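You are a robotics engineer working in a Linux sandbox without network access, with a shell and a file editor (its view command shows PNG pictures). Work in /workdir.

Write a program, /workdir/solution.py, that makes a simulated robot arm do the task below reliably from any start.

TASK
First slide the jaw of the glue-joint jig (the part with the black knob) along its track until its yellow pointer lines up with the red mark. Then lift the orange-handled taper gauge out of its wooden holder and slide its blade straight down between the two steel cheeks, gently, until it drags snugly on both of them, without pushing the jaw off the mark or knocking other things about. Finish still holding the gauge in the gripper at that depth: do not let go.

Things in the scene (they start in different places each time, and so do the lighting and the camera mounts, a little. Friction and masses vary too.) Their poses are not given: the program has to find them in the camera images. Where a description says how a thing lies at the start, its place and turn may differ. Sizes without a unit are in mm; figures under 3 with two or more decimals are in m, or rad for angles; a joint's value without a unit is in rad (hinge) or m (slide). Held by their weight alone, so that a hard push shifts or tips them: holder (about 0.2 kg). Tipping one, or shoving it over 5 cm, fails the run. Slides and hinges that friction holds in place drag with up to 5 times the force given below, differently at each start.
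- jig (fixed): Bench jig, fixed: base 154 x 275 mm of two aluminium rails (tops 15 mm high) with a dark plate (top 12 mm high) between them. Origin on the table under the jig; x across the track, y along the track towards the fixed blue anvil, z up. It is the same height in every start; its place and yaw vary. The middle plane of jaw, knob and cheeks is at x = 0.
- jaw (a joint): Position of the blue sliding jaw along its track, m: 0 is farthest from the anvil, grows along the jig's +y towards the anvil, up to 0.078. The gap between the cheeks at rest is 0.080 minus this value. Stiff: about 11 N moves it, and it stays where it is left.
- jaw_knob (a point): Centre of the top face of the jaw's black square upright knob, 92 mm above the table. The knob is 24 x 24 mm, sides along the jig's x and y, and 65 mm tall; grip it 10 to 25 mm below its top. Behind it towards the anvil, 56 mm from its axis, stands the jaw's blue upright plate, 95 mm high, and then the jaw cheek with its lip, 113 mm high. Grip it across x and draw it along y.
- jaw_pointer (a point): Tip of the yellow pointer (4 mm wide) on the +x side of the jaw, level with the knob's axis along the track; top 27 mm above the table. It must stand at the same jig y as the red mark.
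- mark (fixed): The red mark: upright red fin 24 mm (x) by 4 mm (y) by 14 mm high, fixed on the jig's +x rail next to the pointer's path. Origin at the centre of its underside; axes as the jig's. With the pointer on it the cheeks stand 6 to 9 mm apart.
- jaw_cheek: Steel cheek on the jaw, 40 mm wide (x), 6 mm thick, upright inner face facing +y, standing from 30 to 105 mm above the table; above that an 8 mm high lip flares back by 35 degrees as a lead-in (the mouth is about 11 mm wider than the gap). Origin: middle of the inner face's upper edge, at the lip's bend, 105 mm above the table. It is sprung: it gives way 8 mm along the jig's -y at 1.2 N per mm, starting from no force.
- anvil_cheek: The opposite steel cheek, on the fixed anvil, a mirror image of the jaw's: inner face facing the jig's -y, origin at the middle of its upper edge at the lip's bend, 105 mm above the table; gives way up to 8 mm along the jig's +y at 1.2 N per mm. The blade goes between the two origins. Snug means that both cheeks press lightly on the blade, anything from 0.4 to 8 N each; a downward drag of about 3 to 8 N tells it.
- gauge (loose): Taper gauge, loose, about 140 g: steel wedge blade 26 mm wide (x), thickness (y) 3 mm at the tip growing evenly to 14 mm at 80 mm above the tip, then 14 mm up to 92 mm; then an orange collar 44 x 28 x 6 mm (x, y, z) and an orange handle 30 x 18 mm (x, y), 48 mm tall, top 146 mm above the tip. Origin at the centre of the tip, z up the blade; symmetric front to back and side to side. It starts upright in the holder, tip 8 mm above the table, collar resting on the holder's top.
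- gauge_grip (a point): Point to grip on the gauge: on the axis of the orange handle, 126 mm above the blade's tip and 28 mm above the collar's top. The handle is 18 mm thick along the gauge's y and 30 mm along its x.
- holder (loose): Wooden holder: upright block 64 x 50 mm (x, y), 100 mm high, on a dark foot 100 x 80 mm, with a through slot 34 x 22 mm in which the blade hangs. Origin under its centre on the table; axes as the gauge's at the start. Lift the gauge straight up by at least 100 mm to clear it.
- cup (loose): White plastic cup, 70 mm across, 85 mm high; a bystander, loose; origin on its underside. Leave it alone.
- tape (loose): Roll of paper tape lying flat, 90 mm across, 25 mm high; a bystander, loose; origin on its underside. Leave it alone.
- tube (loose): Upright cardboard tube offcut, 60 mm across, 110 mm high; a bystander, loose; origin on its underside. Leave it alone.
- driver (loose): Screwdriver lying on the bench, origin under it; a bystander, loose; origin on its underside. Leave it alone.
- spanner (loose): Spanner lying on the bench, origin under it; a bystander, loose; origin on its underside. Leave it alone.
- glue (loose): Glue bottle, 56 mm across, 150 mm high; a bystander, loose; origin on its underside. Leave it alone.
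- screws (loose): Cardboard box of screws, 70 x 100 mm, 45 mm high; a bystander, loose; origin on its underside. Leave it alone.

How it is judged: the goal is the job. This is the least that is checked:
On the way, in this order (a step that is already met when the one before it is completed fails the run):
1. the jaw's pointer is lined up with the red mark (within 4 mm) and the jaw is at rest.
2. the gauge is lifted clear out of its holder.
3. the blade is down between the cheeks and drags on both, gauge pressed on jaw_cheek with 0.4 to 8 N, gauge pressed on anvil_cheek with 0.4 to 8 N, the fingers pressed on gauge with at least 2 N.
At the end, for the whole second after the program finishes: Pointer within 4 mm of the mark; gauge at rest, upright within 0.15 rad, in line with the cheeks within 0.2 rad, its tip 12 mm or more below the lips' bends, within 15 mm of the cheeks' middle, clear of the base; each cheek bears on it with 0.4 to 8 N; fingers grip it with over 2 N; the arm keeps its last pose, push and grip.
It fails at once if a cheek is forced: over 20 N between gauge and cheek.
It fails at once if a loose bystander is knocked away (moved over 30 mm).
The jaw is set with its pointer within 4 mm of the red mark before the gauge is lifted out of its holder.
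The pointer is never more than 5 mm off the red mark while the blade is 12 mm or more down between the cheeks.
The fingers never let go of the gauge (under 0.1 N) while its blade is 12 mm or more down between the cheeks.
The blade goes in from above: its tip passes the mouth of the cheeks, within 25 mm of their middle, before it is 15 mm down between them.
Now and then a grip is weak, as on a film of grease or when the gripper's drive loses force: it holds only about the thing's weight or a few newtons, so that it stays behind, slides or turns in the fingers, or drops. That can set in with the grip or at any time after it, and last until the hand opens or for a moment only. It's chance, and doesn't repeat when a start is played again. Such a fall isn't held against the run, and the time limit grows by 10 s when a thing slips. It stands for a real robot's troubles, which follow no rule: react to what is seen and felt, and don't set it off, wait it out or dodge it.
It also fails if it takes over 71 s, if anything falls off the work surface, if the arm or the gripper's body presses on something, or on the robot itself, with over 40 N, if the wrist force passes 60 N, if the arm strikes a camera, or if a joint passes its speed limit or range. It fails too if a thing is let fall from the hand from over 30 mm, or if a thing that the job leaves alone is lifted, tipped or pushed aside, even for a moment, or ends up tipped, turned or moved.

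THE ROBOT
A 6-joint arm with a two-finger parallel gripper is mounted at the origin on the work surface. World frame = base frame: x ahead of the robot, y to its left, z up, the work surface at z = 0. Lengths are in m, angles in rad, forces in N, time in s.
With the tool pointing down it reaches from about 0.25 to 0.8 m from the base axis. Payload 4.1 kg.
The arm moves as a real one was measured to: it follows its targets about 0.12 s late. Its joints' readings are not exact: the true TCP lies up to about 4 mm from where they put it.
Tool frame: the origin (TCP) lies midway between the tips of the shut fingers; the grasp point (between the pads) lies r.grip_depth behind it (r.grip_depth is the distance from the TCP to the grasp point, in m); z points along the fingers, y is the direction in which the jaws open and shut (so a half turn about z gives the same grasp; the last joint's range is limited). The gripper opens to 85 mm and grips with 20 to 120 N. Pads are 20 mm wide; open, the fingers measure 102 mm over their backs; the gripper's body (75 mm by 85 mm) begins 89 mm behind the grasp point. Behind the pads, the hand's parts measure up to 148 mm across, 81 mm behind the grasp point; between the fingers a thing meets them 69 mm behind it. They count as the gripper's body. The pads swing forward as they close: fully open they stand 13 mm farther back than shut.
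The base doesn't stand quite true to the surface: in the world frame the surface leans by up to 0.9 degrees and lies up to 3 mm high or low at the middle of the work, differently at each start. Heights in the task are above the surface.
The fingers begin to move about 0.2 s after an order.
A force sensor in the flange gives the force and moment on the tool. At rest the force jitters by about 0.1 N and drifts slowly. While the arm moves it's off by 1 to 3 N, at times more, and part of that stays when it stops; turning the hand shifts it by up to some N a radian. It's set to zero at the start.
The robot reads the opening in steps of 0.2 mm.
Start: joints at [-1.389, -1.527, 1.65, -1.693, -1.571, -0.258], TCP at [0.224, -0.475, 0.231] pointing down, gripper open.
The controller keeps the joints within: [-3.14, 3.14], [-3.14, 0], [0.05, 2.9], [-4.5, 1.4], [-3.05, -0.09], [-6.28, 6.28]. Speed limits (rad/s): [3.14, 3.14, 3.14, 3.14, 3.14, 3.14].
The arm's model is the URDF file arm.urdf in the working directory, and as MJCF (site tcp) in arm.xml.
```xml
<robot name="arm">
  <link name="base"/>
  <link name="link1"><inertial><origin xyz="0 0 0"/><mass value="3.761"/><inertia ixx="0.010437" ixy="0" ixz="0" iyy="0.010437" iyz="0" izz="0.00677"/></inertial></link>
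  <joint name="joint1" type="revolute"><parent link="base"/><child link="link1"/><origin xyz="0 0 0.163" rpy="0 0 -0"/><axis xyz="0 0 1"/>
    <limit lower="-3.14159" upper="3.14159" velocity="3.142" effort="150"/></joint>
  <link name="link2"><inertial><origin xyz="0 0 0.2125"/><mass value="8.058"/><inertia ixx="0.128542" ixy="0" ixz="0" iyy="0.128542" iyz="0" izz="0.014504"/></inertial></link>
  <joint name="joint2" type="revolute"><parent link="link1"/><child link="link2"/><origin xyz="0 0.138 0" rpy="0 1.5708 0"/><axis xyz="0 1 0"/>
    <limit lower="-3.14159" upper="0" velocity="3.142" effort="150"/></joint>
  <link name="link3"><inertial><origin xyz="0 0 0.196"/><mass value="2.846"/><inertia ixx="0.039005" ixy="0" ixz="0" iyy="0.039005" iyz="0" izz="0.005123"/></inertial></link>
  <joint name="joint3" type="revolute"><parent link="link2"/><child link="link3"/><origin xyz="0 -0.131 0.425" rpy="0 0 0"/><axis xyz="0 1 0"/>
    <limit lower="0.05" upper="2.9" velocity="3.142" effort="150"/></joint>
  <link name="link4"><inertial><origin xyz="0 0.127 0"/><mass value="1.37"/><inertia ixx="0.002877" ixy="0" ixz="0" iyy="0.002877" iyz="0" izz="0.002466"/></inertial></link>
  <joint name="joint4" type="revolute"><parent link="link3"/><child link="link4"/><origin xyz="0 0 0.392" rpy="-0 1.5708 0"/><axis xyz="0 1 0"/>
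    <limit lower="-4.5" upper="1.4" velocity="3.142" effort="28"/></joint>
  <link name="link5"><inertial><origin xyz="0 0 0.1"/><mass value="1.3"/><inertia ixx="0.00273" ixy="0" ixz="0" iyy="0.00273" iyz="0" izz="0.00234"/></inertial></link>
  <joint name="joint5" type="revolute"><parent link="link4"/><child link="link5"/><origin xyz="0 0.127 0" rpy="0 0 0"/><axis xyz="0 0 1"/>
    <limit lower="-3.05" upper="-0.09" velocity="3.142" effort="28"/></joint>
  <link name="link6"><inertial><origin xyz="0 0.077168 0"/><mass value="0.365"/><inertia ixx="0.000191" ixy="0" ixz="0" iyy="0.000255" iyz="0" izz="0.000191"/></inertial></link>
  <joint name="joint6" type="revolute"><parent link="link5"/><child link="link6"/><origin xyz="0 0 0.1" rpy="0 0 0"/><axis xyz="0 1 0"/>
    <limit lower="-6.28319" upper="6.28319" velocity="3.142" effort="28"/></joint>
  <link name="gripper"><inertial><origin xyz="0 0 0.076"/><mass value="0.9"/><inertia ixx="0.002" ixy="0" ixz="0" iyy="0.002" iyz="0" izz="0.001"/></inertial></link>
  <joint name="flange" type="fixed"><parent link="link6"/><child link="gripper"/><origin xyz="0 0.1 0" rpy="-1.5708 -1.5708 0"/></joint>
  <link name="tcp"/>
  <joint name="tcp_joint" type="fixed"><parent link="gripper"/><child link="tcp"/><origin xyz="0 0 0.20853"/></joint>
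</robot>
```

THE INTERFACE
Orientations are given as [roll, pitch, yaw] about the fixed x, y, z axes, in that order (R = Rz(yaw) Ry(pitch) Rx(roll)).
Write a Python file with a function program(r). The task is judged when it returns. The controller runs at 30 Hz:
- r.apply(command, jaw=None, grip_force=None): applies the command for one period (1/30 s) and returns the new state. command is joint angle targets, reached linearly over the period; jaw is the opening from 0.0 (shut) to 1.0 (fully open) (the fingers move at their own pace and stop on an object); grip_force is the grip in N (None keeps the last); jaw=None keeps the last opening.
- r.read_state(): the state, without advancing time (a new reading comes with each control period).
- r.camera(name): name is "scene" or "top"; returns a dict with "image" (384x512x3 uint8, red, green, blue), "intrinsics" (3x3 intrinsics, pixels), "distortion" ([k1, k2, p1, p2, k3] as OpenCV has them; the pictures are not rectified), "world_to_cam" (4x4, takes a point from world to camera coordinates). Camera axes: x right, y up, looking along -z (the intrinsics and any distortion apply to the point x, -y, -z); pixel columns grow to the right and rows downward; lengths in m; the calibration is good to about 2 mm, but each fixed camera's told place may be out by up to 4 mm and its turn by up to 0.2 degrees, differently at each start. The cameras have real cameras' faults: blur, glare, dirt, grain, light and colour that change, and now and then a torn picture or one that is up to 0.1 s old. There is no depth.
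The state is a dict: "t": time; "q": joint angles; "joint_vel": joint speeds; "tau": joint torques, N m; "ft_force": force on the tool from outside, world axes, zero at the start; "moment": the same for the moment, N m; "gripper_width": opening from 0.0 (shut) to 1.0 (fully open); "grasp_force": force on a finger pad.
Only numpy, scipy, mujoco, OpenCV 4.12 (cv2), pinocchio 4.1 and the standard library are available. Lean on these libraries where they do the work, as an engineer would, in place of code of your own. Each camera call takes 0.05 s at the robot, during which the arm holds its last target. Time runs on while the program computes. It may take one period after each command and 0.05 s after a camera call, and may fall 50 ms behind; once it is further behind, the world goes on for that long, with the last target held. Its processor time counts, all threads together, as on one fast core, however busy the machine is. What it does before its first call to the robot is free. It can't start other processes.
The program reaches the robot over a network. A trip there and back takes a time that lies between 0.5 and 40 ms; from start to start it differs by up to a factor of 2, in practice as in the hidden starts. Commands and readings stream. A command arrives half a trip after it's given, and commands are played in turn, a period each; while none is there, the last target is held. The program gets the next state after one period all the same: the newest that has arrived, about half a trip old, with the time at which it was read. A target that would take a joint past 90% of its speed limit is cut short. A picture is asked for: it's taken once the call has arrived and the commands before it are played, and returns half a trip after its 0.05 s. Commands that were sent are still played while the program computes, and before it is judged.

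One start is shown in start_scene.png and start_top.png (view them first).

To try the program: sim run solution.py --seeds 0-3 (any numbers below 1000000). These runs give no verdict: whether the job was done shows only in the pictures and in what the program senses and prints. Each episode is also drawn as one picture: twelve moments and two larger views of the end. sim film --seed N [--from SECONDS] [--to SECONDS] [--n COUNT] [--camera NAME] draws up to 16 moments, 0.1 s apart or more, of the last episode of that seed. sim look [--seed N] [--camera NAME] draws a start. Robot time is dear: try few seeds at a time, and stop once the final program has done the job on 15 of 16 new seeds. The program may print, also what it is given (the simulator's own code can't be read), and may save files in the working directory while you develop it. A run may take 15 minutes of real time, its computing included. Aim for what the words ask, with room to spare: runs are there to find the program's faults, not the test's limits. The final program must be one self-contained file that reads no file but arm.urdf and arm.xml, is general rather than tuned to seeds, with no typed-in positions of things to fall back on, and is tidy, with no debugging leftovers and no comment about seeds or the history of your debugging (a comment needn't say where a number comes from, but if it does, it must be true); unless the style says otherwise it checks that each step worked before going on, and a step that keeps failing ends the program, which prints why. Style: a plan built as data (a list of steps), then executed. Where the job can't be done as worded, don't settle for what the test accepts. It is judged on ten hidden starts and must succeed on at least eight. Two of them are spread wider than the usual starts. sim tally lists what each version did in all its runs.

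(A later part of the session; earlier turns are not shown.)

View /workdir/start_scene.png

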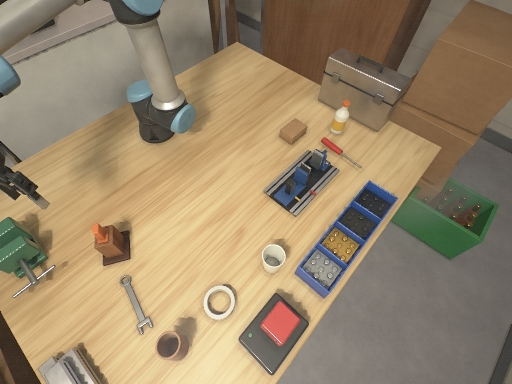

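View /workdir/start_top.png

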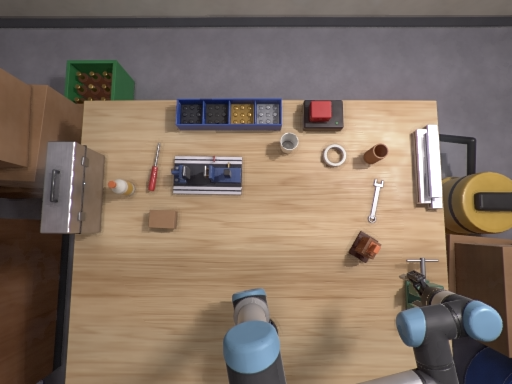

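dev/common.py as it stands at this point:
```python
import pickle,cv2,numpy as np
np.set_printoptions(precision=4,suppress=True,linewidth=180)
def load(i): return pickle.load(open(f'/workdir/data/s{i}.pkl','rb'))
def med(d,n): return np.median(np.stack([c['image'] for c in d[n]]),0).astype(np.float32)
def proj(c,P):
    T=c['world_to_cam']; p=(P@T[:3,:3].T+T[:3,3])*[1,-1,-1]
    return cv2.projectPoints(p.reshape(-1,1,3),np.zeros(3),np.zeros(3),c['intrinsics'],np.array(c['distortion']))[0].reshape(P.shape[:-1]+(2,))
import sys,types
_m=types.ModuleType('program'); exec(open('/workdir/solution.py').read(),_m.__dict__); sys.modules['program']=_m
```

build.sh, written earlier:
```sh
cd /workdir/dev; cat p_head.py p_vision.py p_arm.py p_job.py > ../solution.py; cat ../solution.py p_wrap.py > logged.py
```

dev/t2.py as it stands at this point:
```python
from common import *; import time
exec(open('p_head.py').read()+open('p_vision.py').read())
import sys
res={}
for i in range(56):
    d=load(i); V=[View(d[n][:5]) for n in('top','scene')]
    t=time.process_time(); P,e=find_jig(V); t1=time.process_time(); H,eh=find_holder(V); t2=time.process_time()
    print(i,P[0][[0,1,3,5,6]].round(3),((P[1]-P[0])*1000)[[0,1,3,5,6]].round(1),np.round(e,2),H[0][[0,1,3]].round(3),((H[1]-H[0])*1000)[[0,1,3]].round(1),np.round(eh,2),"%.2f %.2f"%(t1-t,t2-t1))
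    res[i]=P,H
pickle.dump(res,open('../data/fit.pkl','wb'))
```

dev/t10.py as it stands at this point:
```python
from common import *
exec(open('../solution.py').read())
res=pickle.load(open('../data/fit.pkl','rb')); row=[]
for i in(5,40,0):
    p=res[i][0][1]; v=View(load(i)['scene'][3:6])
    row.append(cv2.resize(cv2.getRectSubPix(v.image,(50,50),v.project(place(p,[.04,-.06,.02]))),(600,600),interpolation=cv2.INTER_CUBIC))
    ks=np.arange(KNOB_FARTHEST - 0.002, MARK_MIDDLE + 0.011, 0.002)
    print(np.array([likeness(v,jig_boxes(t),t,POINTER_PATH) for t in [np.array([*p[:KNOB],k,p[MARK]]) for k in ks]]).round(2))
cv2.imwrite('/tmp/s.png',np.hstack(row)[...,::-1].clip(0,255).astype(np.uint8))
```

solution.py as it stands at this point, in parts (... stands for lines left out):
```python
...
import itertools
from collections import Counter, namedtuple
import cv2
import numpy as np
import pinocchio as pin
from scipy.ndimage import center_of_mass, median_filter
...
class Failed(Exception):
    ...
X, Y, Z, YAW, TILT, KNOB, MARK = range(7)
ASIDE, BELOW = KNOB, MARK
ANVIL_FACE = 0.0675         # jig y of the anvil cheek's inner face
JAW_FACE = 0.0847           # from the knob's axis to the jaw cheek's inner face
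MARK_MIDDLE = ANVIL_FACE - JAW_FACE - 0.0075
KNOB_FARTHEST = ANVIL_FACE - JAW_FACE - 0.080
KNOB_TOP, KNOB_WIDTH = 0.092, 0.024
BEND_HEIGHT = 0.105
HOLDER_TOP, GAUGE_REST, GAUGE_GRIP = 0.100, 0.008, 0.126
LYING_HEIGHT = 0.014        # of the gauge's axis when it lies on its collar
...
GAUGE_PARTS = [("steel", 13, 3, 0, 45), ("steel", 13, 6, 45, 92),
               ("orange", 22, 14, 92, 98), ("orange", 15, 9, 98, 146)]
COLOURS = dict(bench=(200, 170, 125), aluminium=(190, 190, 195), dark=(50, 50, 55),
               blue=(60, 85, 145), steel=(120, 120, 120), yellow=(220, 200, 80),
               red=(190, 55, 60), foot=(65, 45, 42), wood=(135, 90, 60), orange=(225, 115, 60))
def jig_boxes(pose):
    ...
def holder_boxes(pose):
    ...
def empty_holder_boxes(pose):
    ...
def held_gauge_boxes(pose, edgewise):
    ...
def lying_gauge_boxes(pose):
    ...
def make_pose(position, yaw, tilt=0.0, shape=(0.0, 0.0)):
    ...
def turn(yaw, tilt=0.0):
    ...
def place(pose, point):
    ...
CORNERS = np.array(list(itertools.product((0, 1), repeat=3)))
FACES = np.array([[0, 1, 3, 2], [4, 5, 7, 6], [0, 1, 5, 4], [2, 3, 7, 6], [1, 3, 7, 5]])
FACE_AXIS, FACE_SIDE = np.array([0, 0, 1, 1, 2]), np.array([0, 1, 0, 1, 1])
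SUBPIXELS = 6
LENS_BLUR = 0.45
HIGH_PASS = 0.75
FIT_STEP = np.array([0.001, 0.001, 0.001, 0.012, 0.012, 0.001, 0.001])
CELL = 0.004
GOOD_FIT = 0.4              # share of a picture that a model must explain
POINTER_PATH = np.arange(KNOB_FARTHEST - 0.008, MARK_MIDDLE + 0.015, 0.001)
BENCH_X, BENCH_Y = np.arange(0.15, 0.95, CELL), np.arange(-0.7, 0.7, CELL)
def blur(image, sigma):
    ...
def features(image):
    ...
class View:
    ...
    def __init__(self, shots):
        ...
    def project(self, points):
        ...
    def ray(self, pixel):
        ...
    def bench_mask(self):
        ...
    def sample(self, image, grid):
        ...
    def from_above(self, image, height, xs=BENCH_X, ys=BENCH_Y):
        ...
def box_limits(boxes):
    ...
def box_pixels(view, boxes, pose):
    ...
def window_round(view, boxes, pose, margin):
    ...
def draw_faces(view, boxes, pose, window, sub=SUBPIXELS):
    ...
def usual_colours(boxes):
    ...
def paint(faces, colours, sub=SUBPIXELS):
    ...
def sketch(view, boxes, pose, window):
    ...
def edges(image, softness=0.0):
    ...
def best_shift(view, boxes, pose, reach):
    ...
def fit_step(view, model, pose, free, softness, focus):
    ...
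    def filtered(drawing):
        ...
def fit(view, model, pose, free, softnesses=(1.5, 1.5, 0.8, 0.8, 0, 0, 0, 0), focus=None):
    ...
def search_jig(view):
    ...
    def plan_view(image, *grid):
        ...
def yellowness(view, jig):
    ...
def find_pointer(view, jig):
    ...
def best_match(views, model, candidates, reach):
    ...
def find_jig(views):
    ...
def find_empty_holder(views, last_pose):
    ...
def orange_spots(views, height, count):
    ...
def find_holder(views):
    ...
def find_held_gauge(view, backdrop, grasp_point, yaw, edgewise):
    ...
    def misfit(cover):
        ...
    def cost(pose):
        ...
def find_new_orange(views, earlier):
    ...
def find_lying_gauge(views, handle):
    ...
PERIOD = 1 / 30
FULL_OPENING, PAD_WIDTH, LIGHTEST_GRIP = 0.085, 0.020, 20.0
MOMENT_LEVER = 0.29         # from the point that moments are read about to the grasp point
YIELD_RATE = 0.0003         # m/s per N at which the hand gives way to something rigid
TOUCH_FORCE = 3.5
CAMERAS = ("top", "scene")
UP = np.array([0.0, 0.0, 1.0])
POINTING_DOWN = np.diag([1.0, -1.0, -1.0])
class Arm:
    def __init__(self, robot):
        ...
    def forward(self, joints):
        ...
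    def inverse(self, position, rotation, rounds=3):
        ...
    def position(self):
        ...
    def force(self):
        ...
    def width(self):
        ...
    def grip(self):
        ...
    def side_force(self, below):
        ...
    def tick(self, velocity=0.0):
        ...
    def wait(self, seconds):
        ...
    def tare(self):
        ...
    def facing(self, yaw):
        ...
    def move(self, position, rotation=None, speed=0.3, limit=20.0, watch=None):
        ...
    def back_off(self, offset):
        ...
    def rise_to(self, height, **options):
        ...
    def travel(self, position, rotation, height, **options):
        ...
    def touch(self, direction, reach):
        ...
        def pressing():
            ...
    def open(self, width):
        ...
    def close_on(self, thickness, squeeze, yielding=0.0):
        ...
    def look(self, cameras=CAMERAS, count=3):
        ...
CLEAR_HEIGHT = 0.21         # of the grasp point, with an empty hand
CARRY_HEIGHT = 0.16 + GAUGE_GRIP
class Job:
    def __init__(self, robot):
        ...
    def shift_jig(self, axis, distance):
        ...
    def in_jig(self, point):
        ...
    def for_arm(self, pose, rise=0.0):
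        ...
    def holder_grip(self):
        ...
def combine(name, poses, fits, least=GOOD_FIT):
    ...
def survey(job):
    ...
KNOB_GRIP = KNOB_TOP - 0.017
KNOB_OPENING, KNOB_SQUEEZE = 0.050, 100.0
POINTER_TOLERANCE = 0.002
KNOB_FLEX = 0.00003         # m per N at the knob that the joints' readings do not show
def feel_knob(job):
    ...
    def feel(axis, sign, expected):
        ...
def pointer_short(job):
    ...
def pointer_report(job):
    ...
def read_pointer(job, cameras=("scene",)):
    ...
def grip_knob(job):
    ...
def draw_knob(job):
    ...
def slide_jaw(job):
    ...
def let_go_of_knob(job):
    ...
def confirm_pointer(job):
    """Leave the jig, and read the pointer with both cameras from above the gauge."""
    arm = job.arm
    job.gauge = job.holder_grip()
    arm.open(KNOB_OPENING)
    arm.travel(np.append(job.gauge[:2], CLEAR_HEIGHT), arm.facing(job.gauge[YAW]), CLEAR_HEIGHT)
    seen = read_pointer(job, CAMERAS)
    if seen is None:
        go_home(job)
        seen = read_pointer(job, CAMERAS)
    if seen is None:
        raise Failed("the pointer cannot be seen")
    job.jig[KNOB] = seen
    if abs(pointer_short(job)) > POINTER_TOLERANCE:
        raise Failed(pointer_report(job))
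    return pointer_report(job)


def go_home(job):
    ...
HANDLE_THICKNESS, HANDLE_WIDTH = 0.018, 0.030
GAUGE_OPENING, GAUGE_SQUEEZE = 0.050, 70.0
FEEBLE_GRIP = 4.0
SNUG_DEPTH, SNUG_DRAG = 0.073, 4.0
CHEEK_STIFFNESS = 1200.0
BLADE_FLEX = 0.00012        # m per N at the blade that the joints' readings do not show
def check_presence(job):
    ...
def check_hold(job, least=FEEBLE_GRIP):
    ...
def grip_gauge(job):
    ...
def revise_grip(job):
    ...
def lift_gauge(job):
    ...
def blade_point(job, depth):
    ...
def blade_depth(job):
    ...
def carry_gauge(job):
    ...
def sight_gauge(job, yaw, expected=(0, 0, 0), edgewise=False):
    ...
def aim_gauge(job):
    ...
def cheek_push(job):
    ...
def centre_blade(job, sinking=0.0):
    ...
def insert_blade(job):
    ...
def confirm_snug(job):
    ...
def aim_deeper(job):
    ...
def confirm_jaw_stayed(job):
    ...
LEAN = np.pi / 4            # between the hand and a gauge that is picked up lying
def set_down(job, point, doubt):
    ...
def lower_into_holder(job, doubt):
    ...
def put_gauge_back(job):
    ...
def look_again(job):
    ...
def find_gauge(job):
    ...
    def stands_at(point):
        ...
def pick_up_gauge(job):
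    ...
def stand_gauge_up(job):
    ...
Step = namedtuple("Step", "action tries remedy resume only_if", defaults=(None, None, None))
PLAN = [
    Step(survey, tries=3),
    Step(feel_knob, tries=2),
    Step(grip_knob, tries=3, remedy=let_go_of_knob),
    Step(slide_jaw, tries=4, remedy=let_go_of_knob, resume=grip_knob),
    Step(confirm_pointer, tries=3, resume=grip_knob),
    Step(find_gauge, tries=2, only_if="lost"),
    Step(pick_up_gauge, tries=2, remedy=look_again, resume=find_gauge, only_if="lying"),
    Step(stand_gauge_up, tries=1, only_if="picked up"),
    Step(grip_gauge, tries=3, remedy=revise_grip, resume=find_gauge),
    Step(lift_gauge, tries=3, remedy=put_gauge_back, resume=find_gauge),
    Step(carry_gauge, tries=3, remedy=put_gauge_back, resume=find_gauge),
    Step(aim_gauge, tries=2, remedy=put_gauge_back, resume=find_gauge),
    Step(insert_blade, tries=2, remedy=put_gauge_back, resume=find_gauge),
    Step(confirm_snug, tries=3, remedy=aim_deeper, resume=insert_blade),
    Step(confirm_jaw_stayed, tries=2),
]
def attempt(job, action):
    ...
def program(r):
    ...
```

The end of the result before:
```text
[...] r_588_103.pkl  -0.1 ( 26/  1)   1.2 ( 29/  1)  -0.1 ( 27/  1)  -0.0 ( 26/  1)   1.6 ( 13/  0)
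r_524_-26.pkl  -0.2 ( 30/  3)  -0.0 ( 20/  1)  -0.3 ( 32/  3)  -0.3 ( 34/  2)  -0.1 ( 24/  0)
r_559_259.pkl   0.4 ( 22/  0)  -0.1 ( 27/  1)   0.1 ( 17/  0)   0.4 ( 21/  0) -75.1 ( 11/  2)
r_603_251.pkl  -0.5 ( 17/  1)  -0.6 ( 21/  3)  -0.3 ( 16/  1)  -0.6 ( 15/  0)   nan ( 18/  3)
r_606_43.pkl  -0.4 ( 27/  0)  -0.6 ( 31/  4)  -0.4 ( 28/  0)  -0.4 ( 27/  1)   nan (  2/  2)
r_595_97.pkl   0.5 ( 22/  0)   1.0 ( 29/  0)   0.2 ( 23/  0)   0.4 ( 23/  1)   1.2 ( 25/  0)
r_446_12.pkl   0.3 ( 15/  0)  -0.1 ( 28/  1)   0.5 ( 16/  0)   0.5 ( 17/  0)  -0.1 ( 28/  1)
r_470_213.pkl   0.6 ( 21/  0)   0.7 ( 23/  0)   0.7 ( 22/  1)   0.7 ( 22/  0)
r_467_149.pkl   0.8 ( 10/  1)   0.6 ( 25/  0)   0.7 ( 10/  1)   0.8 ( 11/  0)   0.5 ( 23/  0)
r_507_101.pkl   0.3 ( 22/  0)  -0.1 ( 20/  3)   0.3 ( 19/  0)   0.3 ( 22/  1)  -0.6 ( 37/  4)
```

```bash
cd /workdir/dev; python - <<'E'
s=open('p_job.py').read()
s=s.replace('''    if seen is None:
        go_home(job)
''','''    if seen is None or abs(seen - job.jig[MARK]) > POINTER_TOLERANCE:
        go_home(job)    # the arm may have been in the way
''')
open('p_job.py','w').write(s)
E
sh build.sh; cd ..; awk 'length>100{print FNR": "length}' solution.py; python -m pyflakes solution.py 2>&1 | head; sed -n '1,/^# The arm, commanded/p' solution.py; for w in $(grep -oE "^[A-Z_, ]+ =" solution.py | tr -d '=,' ) $(grep -oP "def \K\w+" solution.py); do [ $(grep -cw $w solution.py) -lt 2 ] && echo unused $w; done
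```

```text
"""Set the jig's jaw on its mark, then slide the taper gauge snugly between the cheeks.

The cameras find the jig and the gauge to within some millimetres; touching the knob ties that to
the arm's own coordinates. The job is the list PLAN at the end of this file. Units are m, rad, N
and s unless said otherwise.
"""
import itertools
from collections import Counter, namedtuple

import cv2
import numpy as np
import pinocchio as pin
from scipy.ndimage import center_of_mass, median_filter

cv2.setNumThreads(1)


class Failed(Exception):
    """A step did not work; the message says why."""


# ----------------------------------------------------------------------------------------------
# Box models. A box is (material, drawing layer, x0, x1, y0, y1, z0, z1) in mm. Sizes that the
# task does not state are estimates from camera pictures. A pose is (x, y, z, yaw, tilt about y)
# and two entries for shape: for the jig, the knob's and the mark's y from the base's centre; for
# the gauge in the hand, how far it sits aside of and below its proper place.
# ----------------------------------------------------------------------------------------------
X, Y, Z, YAW, TILT, KNOB, MARK = range(7)
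ASIDE, BELOW = KNOB, MARK
ANVIL_FACE = 0.0675         # jig y of the anvil cheek's inner face
JAW_FACE = 0.0847           # from the knob's axis to the jaw cheek's inner face
MARK_MIDDLE = ANVIL_FACE - JAW_FACE - 0.0075
KNOB_FARTHEST = ANVIL_FACE - JAW_FACE - 0.080
KNOB_TOP, KNOB_WIDTH = 0.092, 0.024
BEND_HEIGHT = 0.105
HOLDER_TOP, GAUGE_REST, GAUGE_GRIP = 0.100, 0.008, 0.126
LYING_HEIGHT = 0.014        # of the gauge's axis when it lies on its collar

# Material, half width, half thickness, and from where to where above the tip, in mm.
GAUGE_PARTS = [("steel", 13, 3, 0, 45), ("steel", 13, 6, 45, 92),
               ("orange", 22, 14, 92, 98), ("orange", 15, 9, 98, 146)]
COLOURS = dict(bench=(200, 170, 125), aluminium=(190, 190, 195), dark=(50, 50, 55),
               blue=(60, 85, 145), steel=(120, 120, 120), yellow=(220, 200, 80),
               red=(190, 55, 60), foot=(65, 45, 42), wood=(135, 90, 60), orange=(225, 115, 60))


def jig_boxes(pose):
    k, m = 1000 * pose[KNOB], 1000 * pose[MARK]
    jaw, anvil = k + 1000 * JAW_FACE, 1000 * ANVIL_FACE
    return [("dark", 0, -47.5, 47.5, -137.5, 137.5, 0, 12),
            ("aluminium", 1, -77, -47.5, -137.5, 137.5, 0, 15),
            ("aluminium", 1, 47.5, 77, -137.5, 137.5, 0, 15),
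            ("dark", 2, -64, -60, -137.5, 137.5, 15, 15),
            ("dark", 2, 60, 64, -137.5, 137.5, 15, 15),
            ("blue", 3, -29.5, 29.5, k - 50, k + 68, 13, 27),       # jaw sled
            ("blue", 3, -34, 34, 86, 134, 12, 26),                  # anvil foot
            ("yellow", 4, 29.5, 52, k - 2, k + 2, 21, 27),          # pointer
            ("red", 5, 54, 78, m - 2, m + 2, 15, 29),               # mark
            ("dark", 6, -12, 12, k - 12, k + 12, 27, 92),           # knob
            ("blue", 6, -24, 24, k + 56, k + 66, 27, 95),           # jaw plate
            ("steel", 6, -20, 20, jaw - 6, jaw, 30, 105),           # cheeks
            ("steel", 6, -20, 20, anvil, anvil + 6, 30, 105),
            ("blue", 6, -24, 24, 86, 95.5, 26, 94),                 # anvil plate and rib
            ("blue", 6, -5, 5, 95.5, 130.5, 26, 76),
            ("steel", 7, -20, 20, jaw - 9, jaw - 3, 105, 111),      # lips
            ("steel", 7, -20, 20, anvil + 3, anvil + 9, 105, 111)]


def holder_boxes(pose):
    return [("foot", 0, -50, 50, -40, 40, 0, 11),
            ("wood", 1, -31.5, 31.5, -24.5, 24.5, 11, 99.5),
            ("orange", 2, -22, 22, -14, 14, 100, 106),
            ("orange", 3, -15, 15, -9, 9, 106, 153)]


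def empty_holder_boxes(pose):
    return holder_boxes(pose)[:2]


def held_gauge_boxes(pose, edgewise):
    """The gauge and the finger pads about the grasp point; edgewise, they hold its narrow sides."""
    x, tip = 1000 * pose[ASIDE], -1000 * (GAUGE_GRIP + pose[BELOW])
    boxes = []
    for layer, (material, *halves, low, high) in enumerate(GAUGE_PARTS):
        along, across = halves[::-1] if edgewise else halves
        boxes.append((material, layer, x - along, x + along, -across, across,
                      tip + low, tip + high))
    return boxes + [("dark", layer, -10, 10, y, y + 6, -18, 20) for y in (across, -across - 6)]


def lying_gauge_boxes(pose):
    """The gauge on its broad side, about its grip point, with x from the tip to the handle."""
    tip = -1000 * GAUGE_GRIP
    return [(material, 0, tip + low, tip + high, -width, width, -thickness, thickness)
            for material, width, thickness, low, high in GAUGE_PARTS]


def make_pose(position, yaw, tilt=0.0, shape=(0.0, 0.0)):
    return np.array([*position, yaw, tilt, *shape])


def turn(yaw, tilt=0.0):
    return pin.rpy.rpyToMatrix(0.0, float(tilt), float(yaw))


def place(pose, point):
    """World position of a point given in the frame of a pose."""
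    return pose[:3] + np.asarray(point) @ turn(pose[YAW], pose[TILT]).T


# ----------------------------------------------------------------------------------------------
# Vision: draw the box model, let every face take the colour that suits the picture best, and
# move the model until picture and drawing agree.
# ----------------------------------------------------------------------------------------------
CORNERS = np.array(list(itertools.product((0, 1), repeat=3)))
FACES = np.array([[0, 1, 3, 2], [4, 5, 7, 6], [0, 1, 5, 4], [2, 3, 7, 6], [1, 3, 7, 5]])
FACE_AXIS, FACE_SIDE = np.array([0, 0, 1, 1, 2]), np.array([0, 1, 0, 1, 1])
SUBPIXELS = 6
LENS_BLUR = 0.45
HIGH_PASS = 0.75
FIT_STEP = np.array([0.001, 0.001, 0.001, 0.012, 0.012, 0.001, 0.001])
CELL = 0.004
GOOD_FIT = 0.4              # share of a picture that a model must explain
POINTER_PATH = np.arange(KNOB_FARTHEST - 0.008, MARK_MIDDLE + 0.015, 0.001)
BENCH_X, BENCH_Y = np.arange(0.15, 0.95, CELL), np.arange(-0.7, 0.7, CELL)


def blur(image, sigma):
    return cv2.GaussianBlur(image, (0, 0), sigma) if sigma else image


def features(image):
    """Brightness, redness and yellowness on a log scale."""
    red, green, blue = cv2.split(np.log(image + 20))
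    return cv2.merge([(red + green + blue) / 3, 2 * (red - green), 1.5 * (green - blue)])


class View:
    """The median of a few pictures from one camera, with its calibration."""

    def __init__(self, shots):
        self.image = np.median([s["image"] for s in shots], axis=0).astype(np.float32)
        self.intrinsics = np.asarray(shots[0]["intrinsics"], float)
        self.distortion = np.asarray(shots[0]["distortion"], float)
        to_opencv = np.diag([1, -1, -1, 1]) @ shots[0]["world_to_cam"]
        self.rvec, self.tvec = cv2.Rodrigues(to_opencv[:3, :3])[0], to_opencv[:3, 3].copy()
        self.eye = np.linalg.inv(to_opencv)[:3, 3]

    def project(self, points):
        pixels = cv2.projectPoints(points.reshape(-1, 1, 3), self.rvec, self.tvec,
                                   self.intrinsics, self.distortion)[0]
        return pixels.reshape(points.shape[:-1] + (2,))

    def ray(self, pixel):
        flat = cv2.undistortPoints(np.array([[pixel]], float), self.intrinsics, self.distortion)
        return np.append(flat, 1.0) @ cv2.Rodrigues(self.rvec)[0]

    def bench_mask(self):
        corners = np.array(list(itertools.product(BENCH_X[[0, -1]], (-0.55, 0.55), (0, 0.18))))
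        hull = cv2.convexHull(self.project(corners).astype(np.int32))
        return cv2.fillConvexPoly(np.zeros(self.image.shape[:2], np.uint8), hull, 1)

    def sample(self, image, grid):
        return cv2.remap(image, self.project(grid).astype(np.float32), None, cv2.INTER_LINEAR)

    def from_above(self, image, height, xs=BENCH_X, ys=BENCH_Y):
        """An image of this camera resampled on a level grid."""
        grid = np.stack(np.meshgrid(xs, ys, [height], indexing="ij"), -1)[:, :, 0]
        return self.sample(image, grid)


def box_limits(boxes):
    return np.array([box[2:] for box in boxes], float).reshape(-1, 3, 2) / 1000


def box_pixels(view, boxes, pose):
    return view.project(place(pose, box_limits(boxes)[:, np.arange(3), CORNERS]))


def window_round(view, boxes, pose, margin):
    """Row and column slices that hold the boxes, kept inside the picture."""
    pixels = box_pixels(view, boxes, pose).reshape(-1, 2)[:, ::-1]
    size = np.array(view.image.shape[:2])
    low = np.clip(pixels.min(0) - margin, 0, size - 8).astype(int)
    high = np.clip(pixels.max(0) + margin + 1, low + 8, size).astype(int)
    return tuple(map(slice, low, high))


def draw_faces(view, boxes, pose, window, sub=SUBPIXELS):
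    """Supersampled map of which face is seen where; 0 is the background."""
    rows, cols = window
    limits, eye = box_limits(boxes), (view.eye - pose[:3]) @ turn(pose[YAW], pose[TILT])
    pixels = (box_pixels(view, boxes, pose) - (cols.start, rows.start) + 0.5) * sub - 0.5
    pixels = np.round(16 * pixels).astype(np.int32)
    facing = (eye[FACE_AXIS] - limits[:, FACE_AXIS, FACE_SIDE]) * (2 * FACE_SIDE - 1) > 0
    facing[limits[:, Z, 0] == limits[:, Z, 1], :4] = False
    distance = np.linalg.norm(limits.mean(2)[:, :2] - eye[:2], axis=1)
    faces = np.zeros(((rows.stop - rows.start) * sub, (cols.stop - cols.start) * sub), np.uint8)
    for box in np.lexsort((-distance, [box[1] for box in boxes])):
        for face in np.flatnonzero(facing[box]):
            cv2.fillConvexPoly(faces, pixels[box, FACES[face]], int(1 + 5 * box + face), shift=4)
    return faces


def usual_colours(boxes):
    shades = (0.75, 0.75, 0.75, 0.75, 1.0)
    return np.array([COLOURS["bench"]] + [shade * np.array(COLOURS[box[0]])
                                          for box in boxes for shade in shades], np.float32)


def paint(faces, colours, sub=SUBPIXELS):
    table = np.zeros((256, 1, 3), np.float32)
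    table[:len(colours), 0] = colours
    image = cv2.LUT(cv2.merge([faces] * 3), table)
    return cv2.resize(image, None, fx=1 / sub, fy=1 / sub, interpolation=cv2.INTER_AREA)


def sketch(view, boxes, pose, window):
    """A quick drawing in the usual colours."""
    return blur(paint(draw_faces(view, boxes, pose, window, 3), usual_colours(boxes), 3), 0.6)


def edges(image, softness=0.0):
    """Band-pass filter that subdues haze and soft shadows."""
    image = blur(image, softness)
    return image - HIGH_PASS * blur(image, 2 + softness)


def best_shift(view, boxes, pose, reach):
    """Slide a sketch over the picture; returns the best correlation and the pose there."""
    window = window_round(view, boxes, pose, 4)
    centre = np.array([(s.start + s.stop - 1) / 2 for s in window[::-1]])
    size = [s.stop - s.start + 2 * reach for s in window[::-1]]
    seen = edges(features(cv2.getRectSubPix(view.image, size, centre)), 0.5)
    drawn = edges(features(sketch(view, boxes, pose, window)), 0.5)
    _, score, _, at = cv2.minMaxLoc(cv2.matchTemplate(seen, drawn, cv2.TM_CCOEFF_NORMED))
    origin, *axes = view.project(pose[:3] + 0.01 * np.array([[0, 0, 0], [1, 0, 0], [0, 1, 0]]))
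    moved = pose.copy()
    moved[:2] += 0.01 * np.linalg.solve((axes - origin).T, np.array(at) - reach)
    return score, moved


def fit_step(view, model, pose, free, softness, focus):
    """One robust Gauss-Newton step; returns the change and the share of the picture explained."""
    boxes = model(pose)
    window = window_round(view, focus or boxes, pose, 7)
    faces = draw_faces(view, boxes, pose, window)
    height, width = view.image[window].shape[:2]
    colours = usual_colours(boxes)
    pixel = np.add.outer(np.arange(height).repeat(SUBPIXELS) * width,
                         np.arange(width).repeat(SUBPIXELS))
    cover = np.bincount((pixel * len(colours) + faces).ravel(),
                        minlength=height * width * len(colours))
    cover = cover.reshape(height, width, -1).astype(np.float32) / SUBPIXELS ** 2
    used = np.flatnonzero(cover.any((0, 1)))
    outline = draw_faces(view, focus or boxes, pose, window, 1)
    mask = cv2.dilate(outline, np.ones((5, 5), np.uint8)) > 0

    def filtered(drawing):
        return edges(blur(drawing, LENS_BLUR), softness)[mask].astype(float)

    basis = filtered(np.ascontiguousarray(cover[..., used]))
    seen = edges(view.image[window], softness)[mask].astype(float)
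    usual = basis @ colours[used]
    gain, bias = np.transpose([np.polyfit(usual[:, c], seen[:, c], 1) for c in range(3)])
    prior = colours * gain + bias / (1 - HIGH_PASS)
    colours, weight = prior.copy(), np.ones(len(seen))
    for _ in range(3):
        weighted = basis.T * weight
        solver = np.linalg.solve(weighted @ basis + 0.5 * np.eye(len(used)), weighted)
        colours[used] = prior[used] + solver @ (seen - basis @ prior[used])
        residual = seen - basis @ colours[used]
        error = np.linalg.norm(residual, axis=1)
        scale = np.median(error) + 0.5
        weight = 1 / (1 + (error / (2.5 * scale)) ** 2)

    slopes = []
    for nudge in np.diag(FIT_STEP)[free]:
        ahead, behind = (paint(draw_faces(view, model(p), p, window), colours)
                         for p in (pose + nudge, pose - nudge))
        slope = filtered((ahead - behind) / 2)
        slopes.append((slope - basis @ (solver @ slope)).ravel())
    slopes = np.array(slopes)
    weighted = slopes * weight.repeat(3) / scale ** 2
    change = np.linalg.solve(weighted @ slopes.T + 0.02 * np.eye(len(free)),
                             weighted @ residual.ravel())
    explained = 1 - np.mean(error ** 2) / (seen.var(0).sum() + 1e-6)
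    return np.clip(1.3 * change, -4, 4) * FIT_STEP[free], explained


def fit(view, model, pose, free, softnesses=(1.5, 1.5, 0.8, 0.8, 0, 0, 0, 0), focus=None):
    """Refine the free entries of a pose, from soft to sharp; focus limits it to some boxes."""
    pose = pose.copy()
    for softness in softnesses:
        change, explained = fit_step(view, model, pose, free, softness, focus)
        pose[free] += change
    return pose, explained


def search_jig(view):
    """Rough jig poses, best first, from template matching over the whole bench at every turn."""
    def plan_view(image, *grid):
        flat = edges(features(view.from_above(image, 0.015, *grid)), 0.7)
        return cv2.resize(flat, None, fx=0.5, fy=0.5, interpolation=cv2.INTER_AREA)

    bench = plan_view(view.image)
    around = CELL * (np.arange(84) - 41.5)
    found = []
    for yaw in np.arange(-np.pi, np.pi, np.pi / 30):
        pose = make_pose((BENCH_X.mean(), BENCH_Y.mean(), 0), yaw,
                         shape=(KNOB_FARTHEST + 0.02, MARK_MIDDLE))
        boxes = jig_boxes(pose)
        window = window_round(view, boxes, pose, 4)
        drawing = np.full_like(view.image, COLOURS["bench"])
        drawing[window] = sketch(view, boxes, pose, window)
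        template = plan_view(drawing, pose[X] + around, pose[Y] + around)
        scores = cv2.matchTemplate(bench, template, cv2.TM_CCOEFF_NORMED)
        _, score, _, (col, row) = cv2.minMaxLoc(scores)
        pose[:2] = BENCH_X[2 * row] - around[0], BENCH_Y[2 * col] - around[0]
        found.append((score, pose))
    return [pose for _, pose in sorted(found, key=lambda item: -item[0])]


def yellowness(view, jig):
    """How much yellower than its surroundings each place along the pointer's path is."""
    grid = np.stack(np.meshgrid(np.arange(0.035, 0.05, 0.002), POINTER_PATH, [0.026]), -1)[:, :, 0]
    red, green, blue = view.sample(view.image, place(jig, grid)).mean(1).T
    profile = np.minimum(red, green) - blue
    return profile - median_filter(profile, 31, mode="mirror")


def find_pointer(view, jig):
    """The knob's y on a jig of known pose, from its pointer; None if that does not stand out."""
    pose, profile = jig.copy(), yellowness(view, jig)
    pose[KNOB] = POINTER_PATH[np.argmax(profile)]
    elsewhere = profile[np.abs(POINTER_PATH - pose[KNOB]) > 0.008]
    if profile.max() < 2 * elsewhere.max() + 3:
        return None
    around = [("dark", 0, 34, 52, 1000 * pose[KNOB] - 12, 1000 * pose[KNOB] + 12, 21, 27)]
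    pose, explained = fit(view, jig_boxes, pose, [KNOB], (0.8, 0, 0, 0), around)
    return pose[KNOB] if explained > GOOD_FIT else None


def best_match(views, model, candidates, reach):
    """Of some rough poses, the one that suits all views best, shifted to suit each view."""
    trials = [[best_shift(view, model(pose), pose, reach) for view in views] for pose in candidates]
    return [pose for _, pose in max(trials, key=lambda trial: sum(score for score, _ in trial))]


def find_jig(views):
    """The jig's pose as each camera sees it, and how much of the pictures that explains."""
    rough = [pose for view in views for pose in search_jig(view)[:3]]
    rough += [pose - make_pose((0, 0, 0), np.copysign(np.pi, pose[YAW])) for pose in rough]
    poses = [fit(view, jig_boxes, pose, [X, Y, YAW], (1.5, 1.5, 0.8, 0.8))[0]
             for view, pose in zip(views, best_match(views, jig_boxes, rough, 4))]
    knob = POINTER_PATH[np.argmax(sum(map(yellowness, views, poses)))]
    for pose in poses:
        pose[KNOB] = knob
    return zip(*(fit(view, jig_boxes, pose, [X, Y, YAW, KNOB, MARK], (0.8, 0.8, 0, 0, 0, 0))
                 for view, pose in zip(views, poses)))


def find_empty_holder(views, last_pose):
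    poses = best_match(views, empty_holder_boxes, [last_pose], 8)
    return zip(*(fit(view, empty_holder_boxes, pose, [X, Y, YAW])
                 for view, pose in zip(views, poses)))


def orange_spots(views, height, count):
    """The places at this height that are reddest in all views."""
    redness = [features(view.from_above(view.image, height))[..., 1] for view in views]
    spots = np.min([blur(red, 2) - blur(red, 10) for red in redness], axis=0)
    for _ in range(count):
        col, row = cv2.minMaxLoc(spots)[3]
        cv2.circle(spots, (col, row), 12, -1, -1)
        yield BENCH_X[row], BENCH_Y[col]


def find_holder(views):
    """The pose of the holder with the gauge in it as each camera sees it, and how well it fits."""
    rough = [make_pose((x, y, 0), yaw) for x, y in orange_spots(views, 0.135, 6)
             for yaw in np.arange(-np.pi / 2, np.pi / 2, np.pi / 12)]
    return zip(*(fit(view, holder_boxes, pose, [X, Y, YAW])
                 for view, pose in zip(views, best_match(views, holder_boxes, rough, 5))))


def find_held_gauge(view, backdrop, grasp_point, yaw, edgewise):
    """How the gauge hangs between the pads, judged against an earlier picture of what is behind.

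    Returns the pose and the share of the picture's change that it explains.
    """
    pose = make_pose(grasp_point, yaw)
    reach = [("dark", 0, -75, 75, 0, 0, -170, -28)]
    window = window_round(view, reach, pose, 5)
    mask = draw_faces(view, reach, pose, window, 1) > 0
    seen, behind = edges(view.image[window], 0.5)[mask], backdrop.image[window]
    materials = np.array([[0, 0, 0]] + [np.equal(box[0], ("steel", "orange", "dark"))
                                        for box in held_gauge_boxes(pose, edgewise) for _ in FACES])

    def misfit(cover):
        clear = 1 - cover.sum(2, keepdims=True)
        parts = edges(np.dstack([clear * behind, clear, cover]), 0.5)[mask].astype(float)
        error = 0.0
        for channel in range(3):
            basis = parts[:, [channel, 3, 4, 5, 6]]
            gains = np.linalg.solve(basis.T @ basis + 1e-3 * np.eye(5), basis.T @ seen[:, channel])
            error += (seen[:, channel] - basis @ gains) ** 2
        return np.sqrt(error + 25).sum()

    def cost(pose):
        faces = draw_faces(view, held_gauge_boxes(pose, edgewise), pose, window, 3)
        return misfit(blur(paint(faces, materials, 3), LENS_BLUR))

    coarse = itertools.product(0.1 * np.arange(-5, 6), (-0.006, 0, 0.006), 0.006 * np.arange(-1, 6))
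    fine = list(itertools.product((-0.025, 0, 0.025), (-0.002, 0, 0.002), (-0.002, 0, 0.002)))
    for changes in (coarse, fine, fine, fine):
        pose = min((pose + make_pose((0, 0, 0), 0, tilt, shape) for tilt, *shape in changes),
                   key=cost)
    return pose, 1 - cost(pose) / misfit(np.zeros_like(behind))


def find_new_orange(views, earlier):
    """The point that has turned orange since the earlier views, or None."""
    rays = []
    for view, old in zip(views, earlier):
        gain = features(view.image)[..., 1] - features(old.image)[..., 1]
        gain = blur(gain, 2) - blur(gain, 12)
        _, peak, _, pixel = cv2.minMaxLoc(gain * view.bench_mask())
        if peak < 0.2:
            return None
        patch = np.maximum(cv2.getRectSubPix(gain, (21, 21), pixel) - 0.4 * peak, 0)
        rays.append(view.ray(np.add(pixel, center_of_mass(patch)[::-1]) - 10))
    lengths = np.linalg.lstsq(np.transpose([rays[0], -rays[1]]), views[1].eye - views[0].eye,
                              rcond=None)[0]
    ends = [view.eye + length * ray for view, length, ray in zip(views, lengths, rays)]
    return np.mean(ends, axis=0) if np.linalg.norm(ends[0] - ends[1]) < 0.025 else None


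def find_lying_gauge(views, handle):
    """The pose in each camera of the gauge that lies on the bench with its handle about there."""
    rough = [make_pose((*handle[:2], LYING_HEIGHT), yaw)
             for yaw in np.arange(-np.pi, np.pi, np.pi / 18)]
    return zip(*(fit(view, lying_gauge_boxes, pose, [X, Y, YAW])
                 for view, pose in zip(views, best_match(views, lying_gauge_boxes, rough, 5))))


# ----------------------------------------------------------------------------------------------
# The arm, commanded by the pose of its grasp point.
unused program
```

```bash
cd /workdir/dev; python - <<'E'
s=open('p_vision.py').read()
s=s.replace('''np.ones((5, 5), np.uint8)) > 0
''','''np.ones((5, 5), np.uint8)) > 0
    if mask.sum() < 30:     # outside the picture
        return np.zeros(len(free)), 0.0
''')
s=s.replace('''    """The places at this height that are reddest in all views."""
    redness = [features(view.from_above(view.image, height))[..., 1] for view in views]
    spots = np.min([blur(red, 2) - blur(red, 10) for red in redness], axis=0)
''','''    """The places at this height that are reddest in all the views that show them."""
    def redness(view):
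        flat = view.from_above(view.image, height)
        red = features(flat)[..., 1]
        return np.where(blur(np.float32(flat.any(2)), 3) > 0.95, blur(red, 2) - blur(red, 10), np.nan)

    spots = np.nan_to_num(np.fmin(*map(redness, views)))
''').replace('''        return np.where(blur(np.float32(flat.any(2)), 3) > 0.95, blur(red, 2) - blur(red, 10), np.nan)
''','''        shown = blur(np.float32(flat.any(2)), 3) > 0.95
        return np.where(shown, blur(red, 2) - blur(red, 10), np.nan)
''').replace("orange_spots(views, 0.135, 6)","orange_spots(views, 0.135, 10)")
open('p_vision.py','w').write(s)
E
sh build.sh; cat > t11.py <<'E'
from common import *
exec(open('../solution.py').read())
res=pickle.load(open('../data/fit.pkl','rb'))
for cut in(None,10,-15,-50):
  bad=[];E=[]
  for i,(P,H) in res.items():
    if cut is not None and i%3: continue
    V=[View(load(i)[n][:5]) for n in CAMERAS]
    if cut is not None: V[1].image=V[1].image[:int(V[1].project(H[1][:3])[1])+cut].copy()
    try:
        h=combine('holder',*find_holder(V)); e=abs(h-np.mean(H,0)); E.append(e[[0,1,3]])
        if e[:2].max()>.006 or e[3]>.05: bad.append((i,e[:4]))
    except Failed as f: bad.append((i,str(f)))
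  print(cut,len(E),np.max(E,0),bad)
E
OMP_NUM_THREADS=1 OPENBLAS_NUM_THREADS=1 python t11.py
```

```text
None 56 [0. 0. 0.] []
10 19 [0.0004 0.0003 0.0051] []
-15 19 [0.2652 0.1239 0.5153] [(30, array([0.2652, 0.1239, 0.    , 0.5153])), (42, array([0.0016, 0.0008, 0.    , 0.0581]))]
-50 19 [0.0048 0.004  0.0046] []
```

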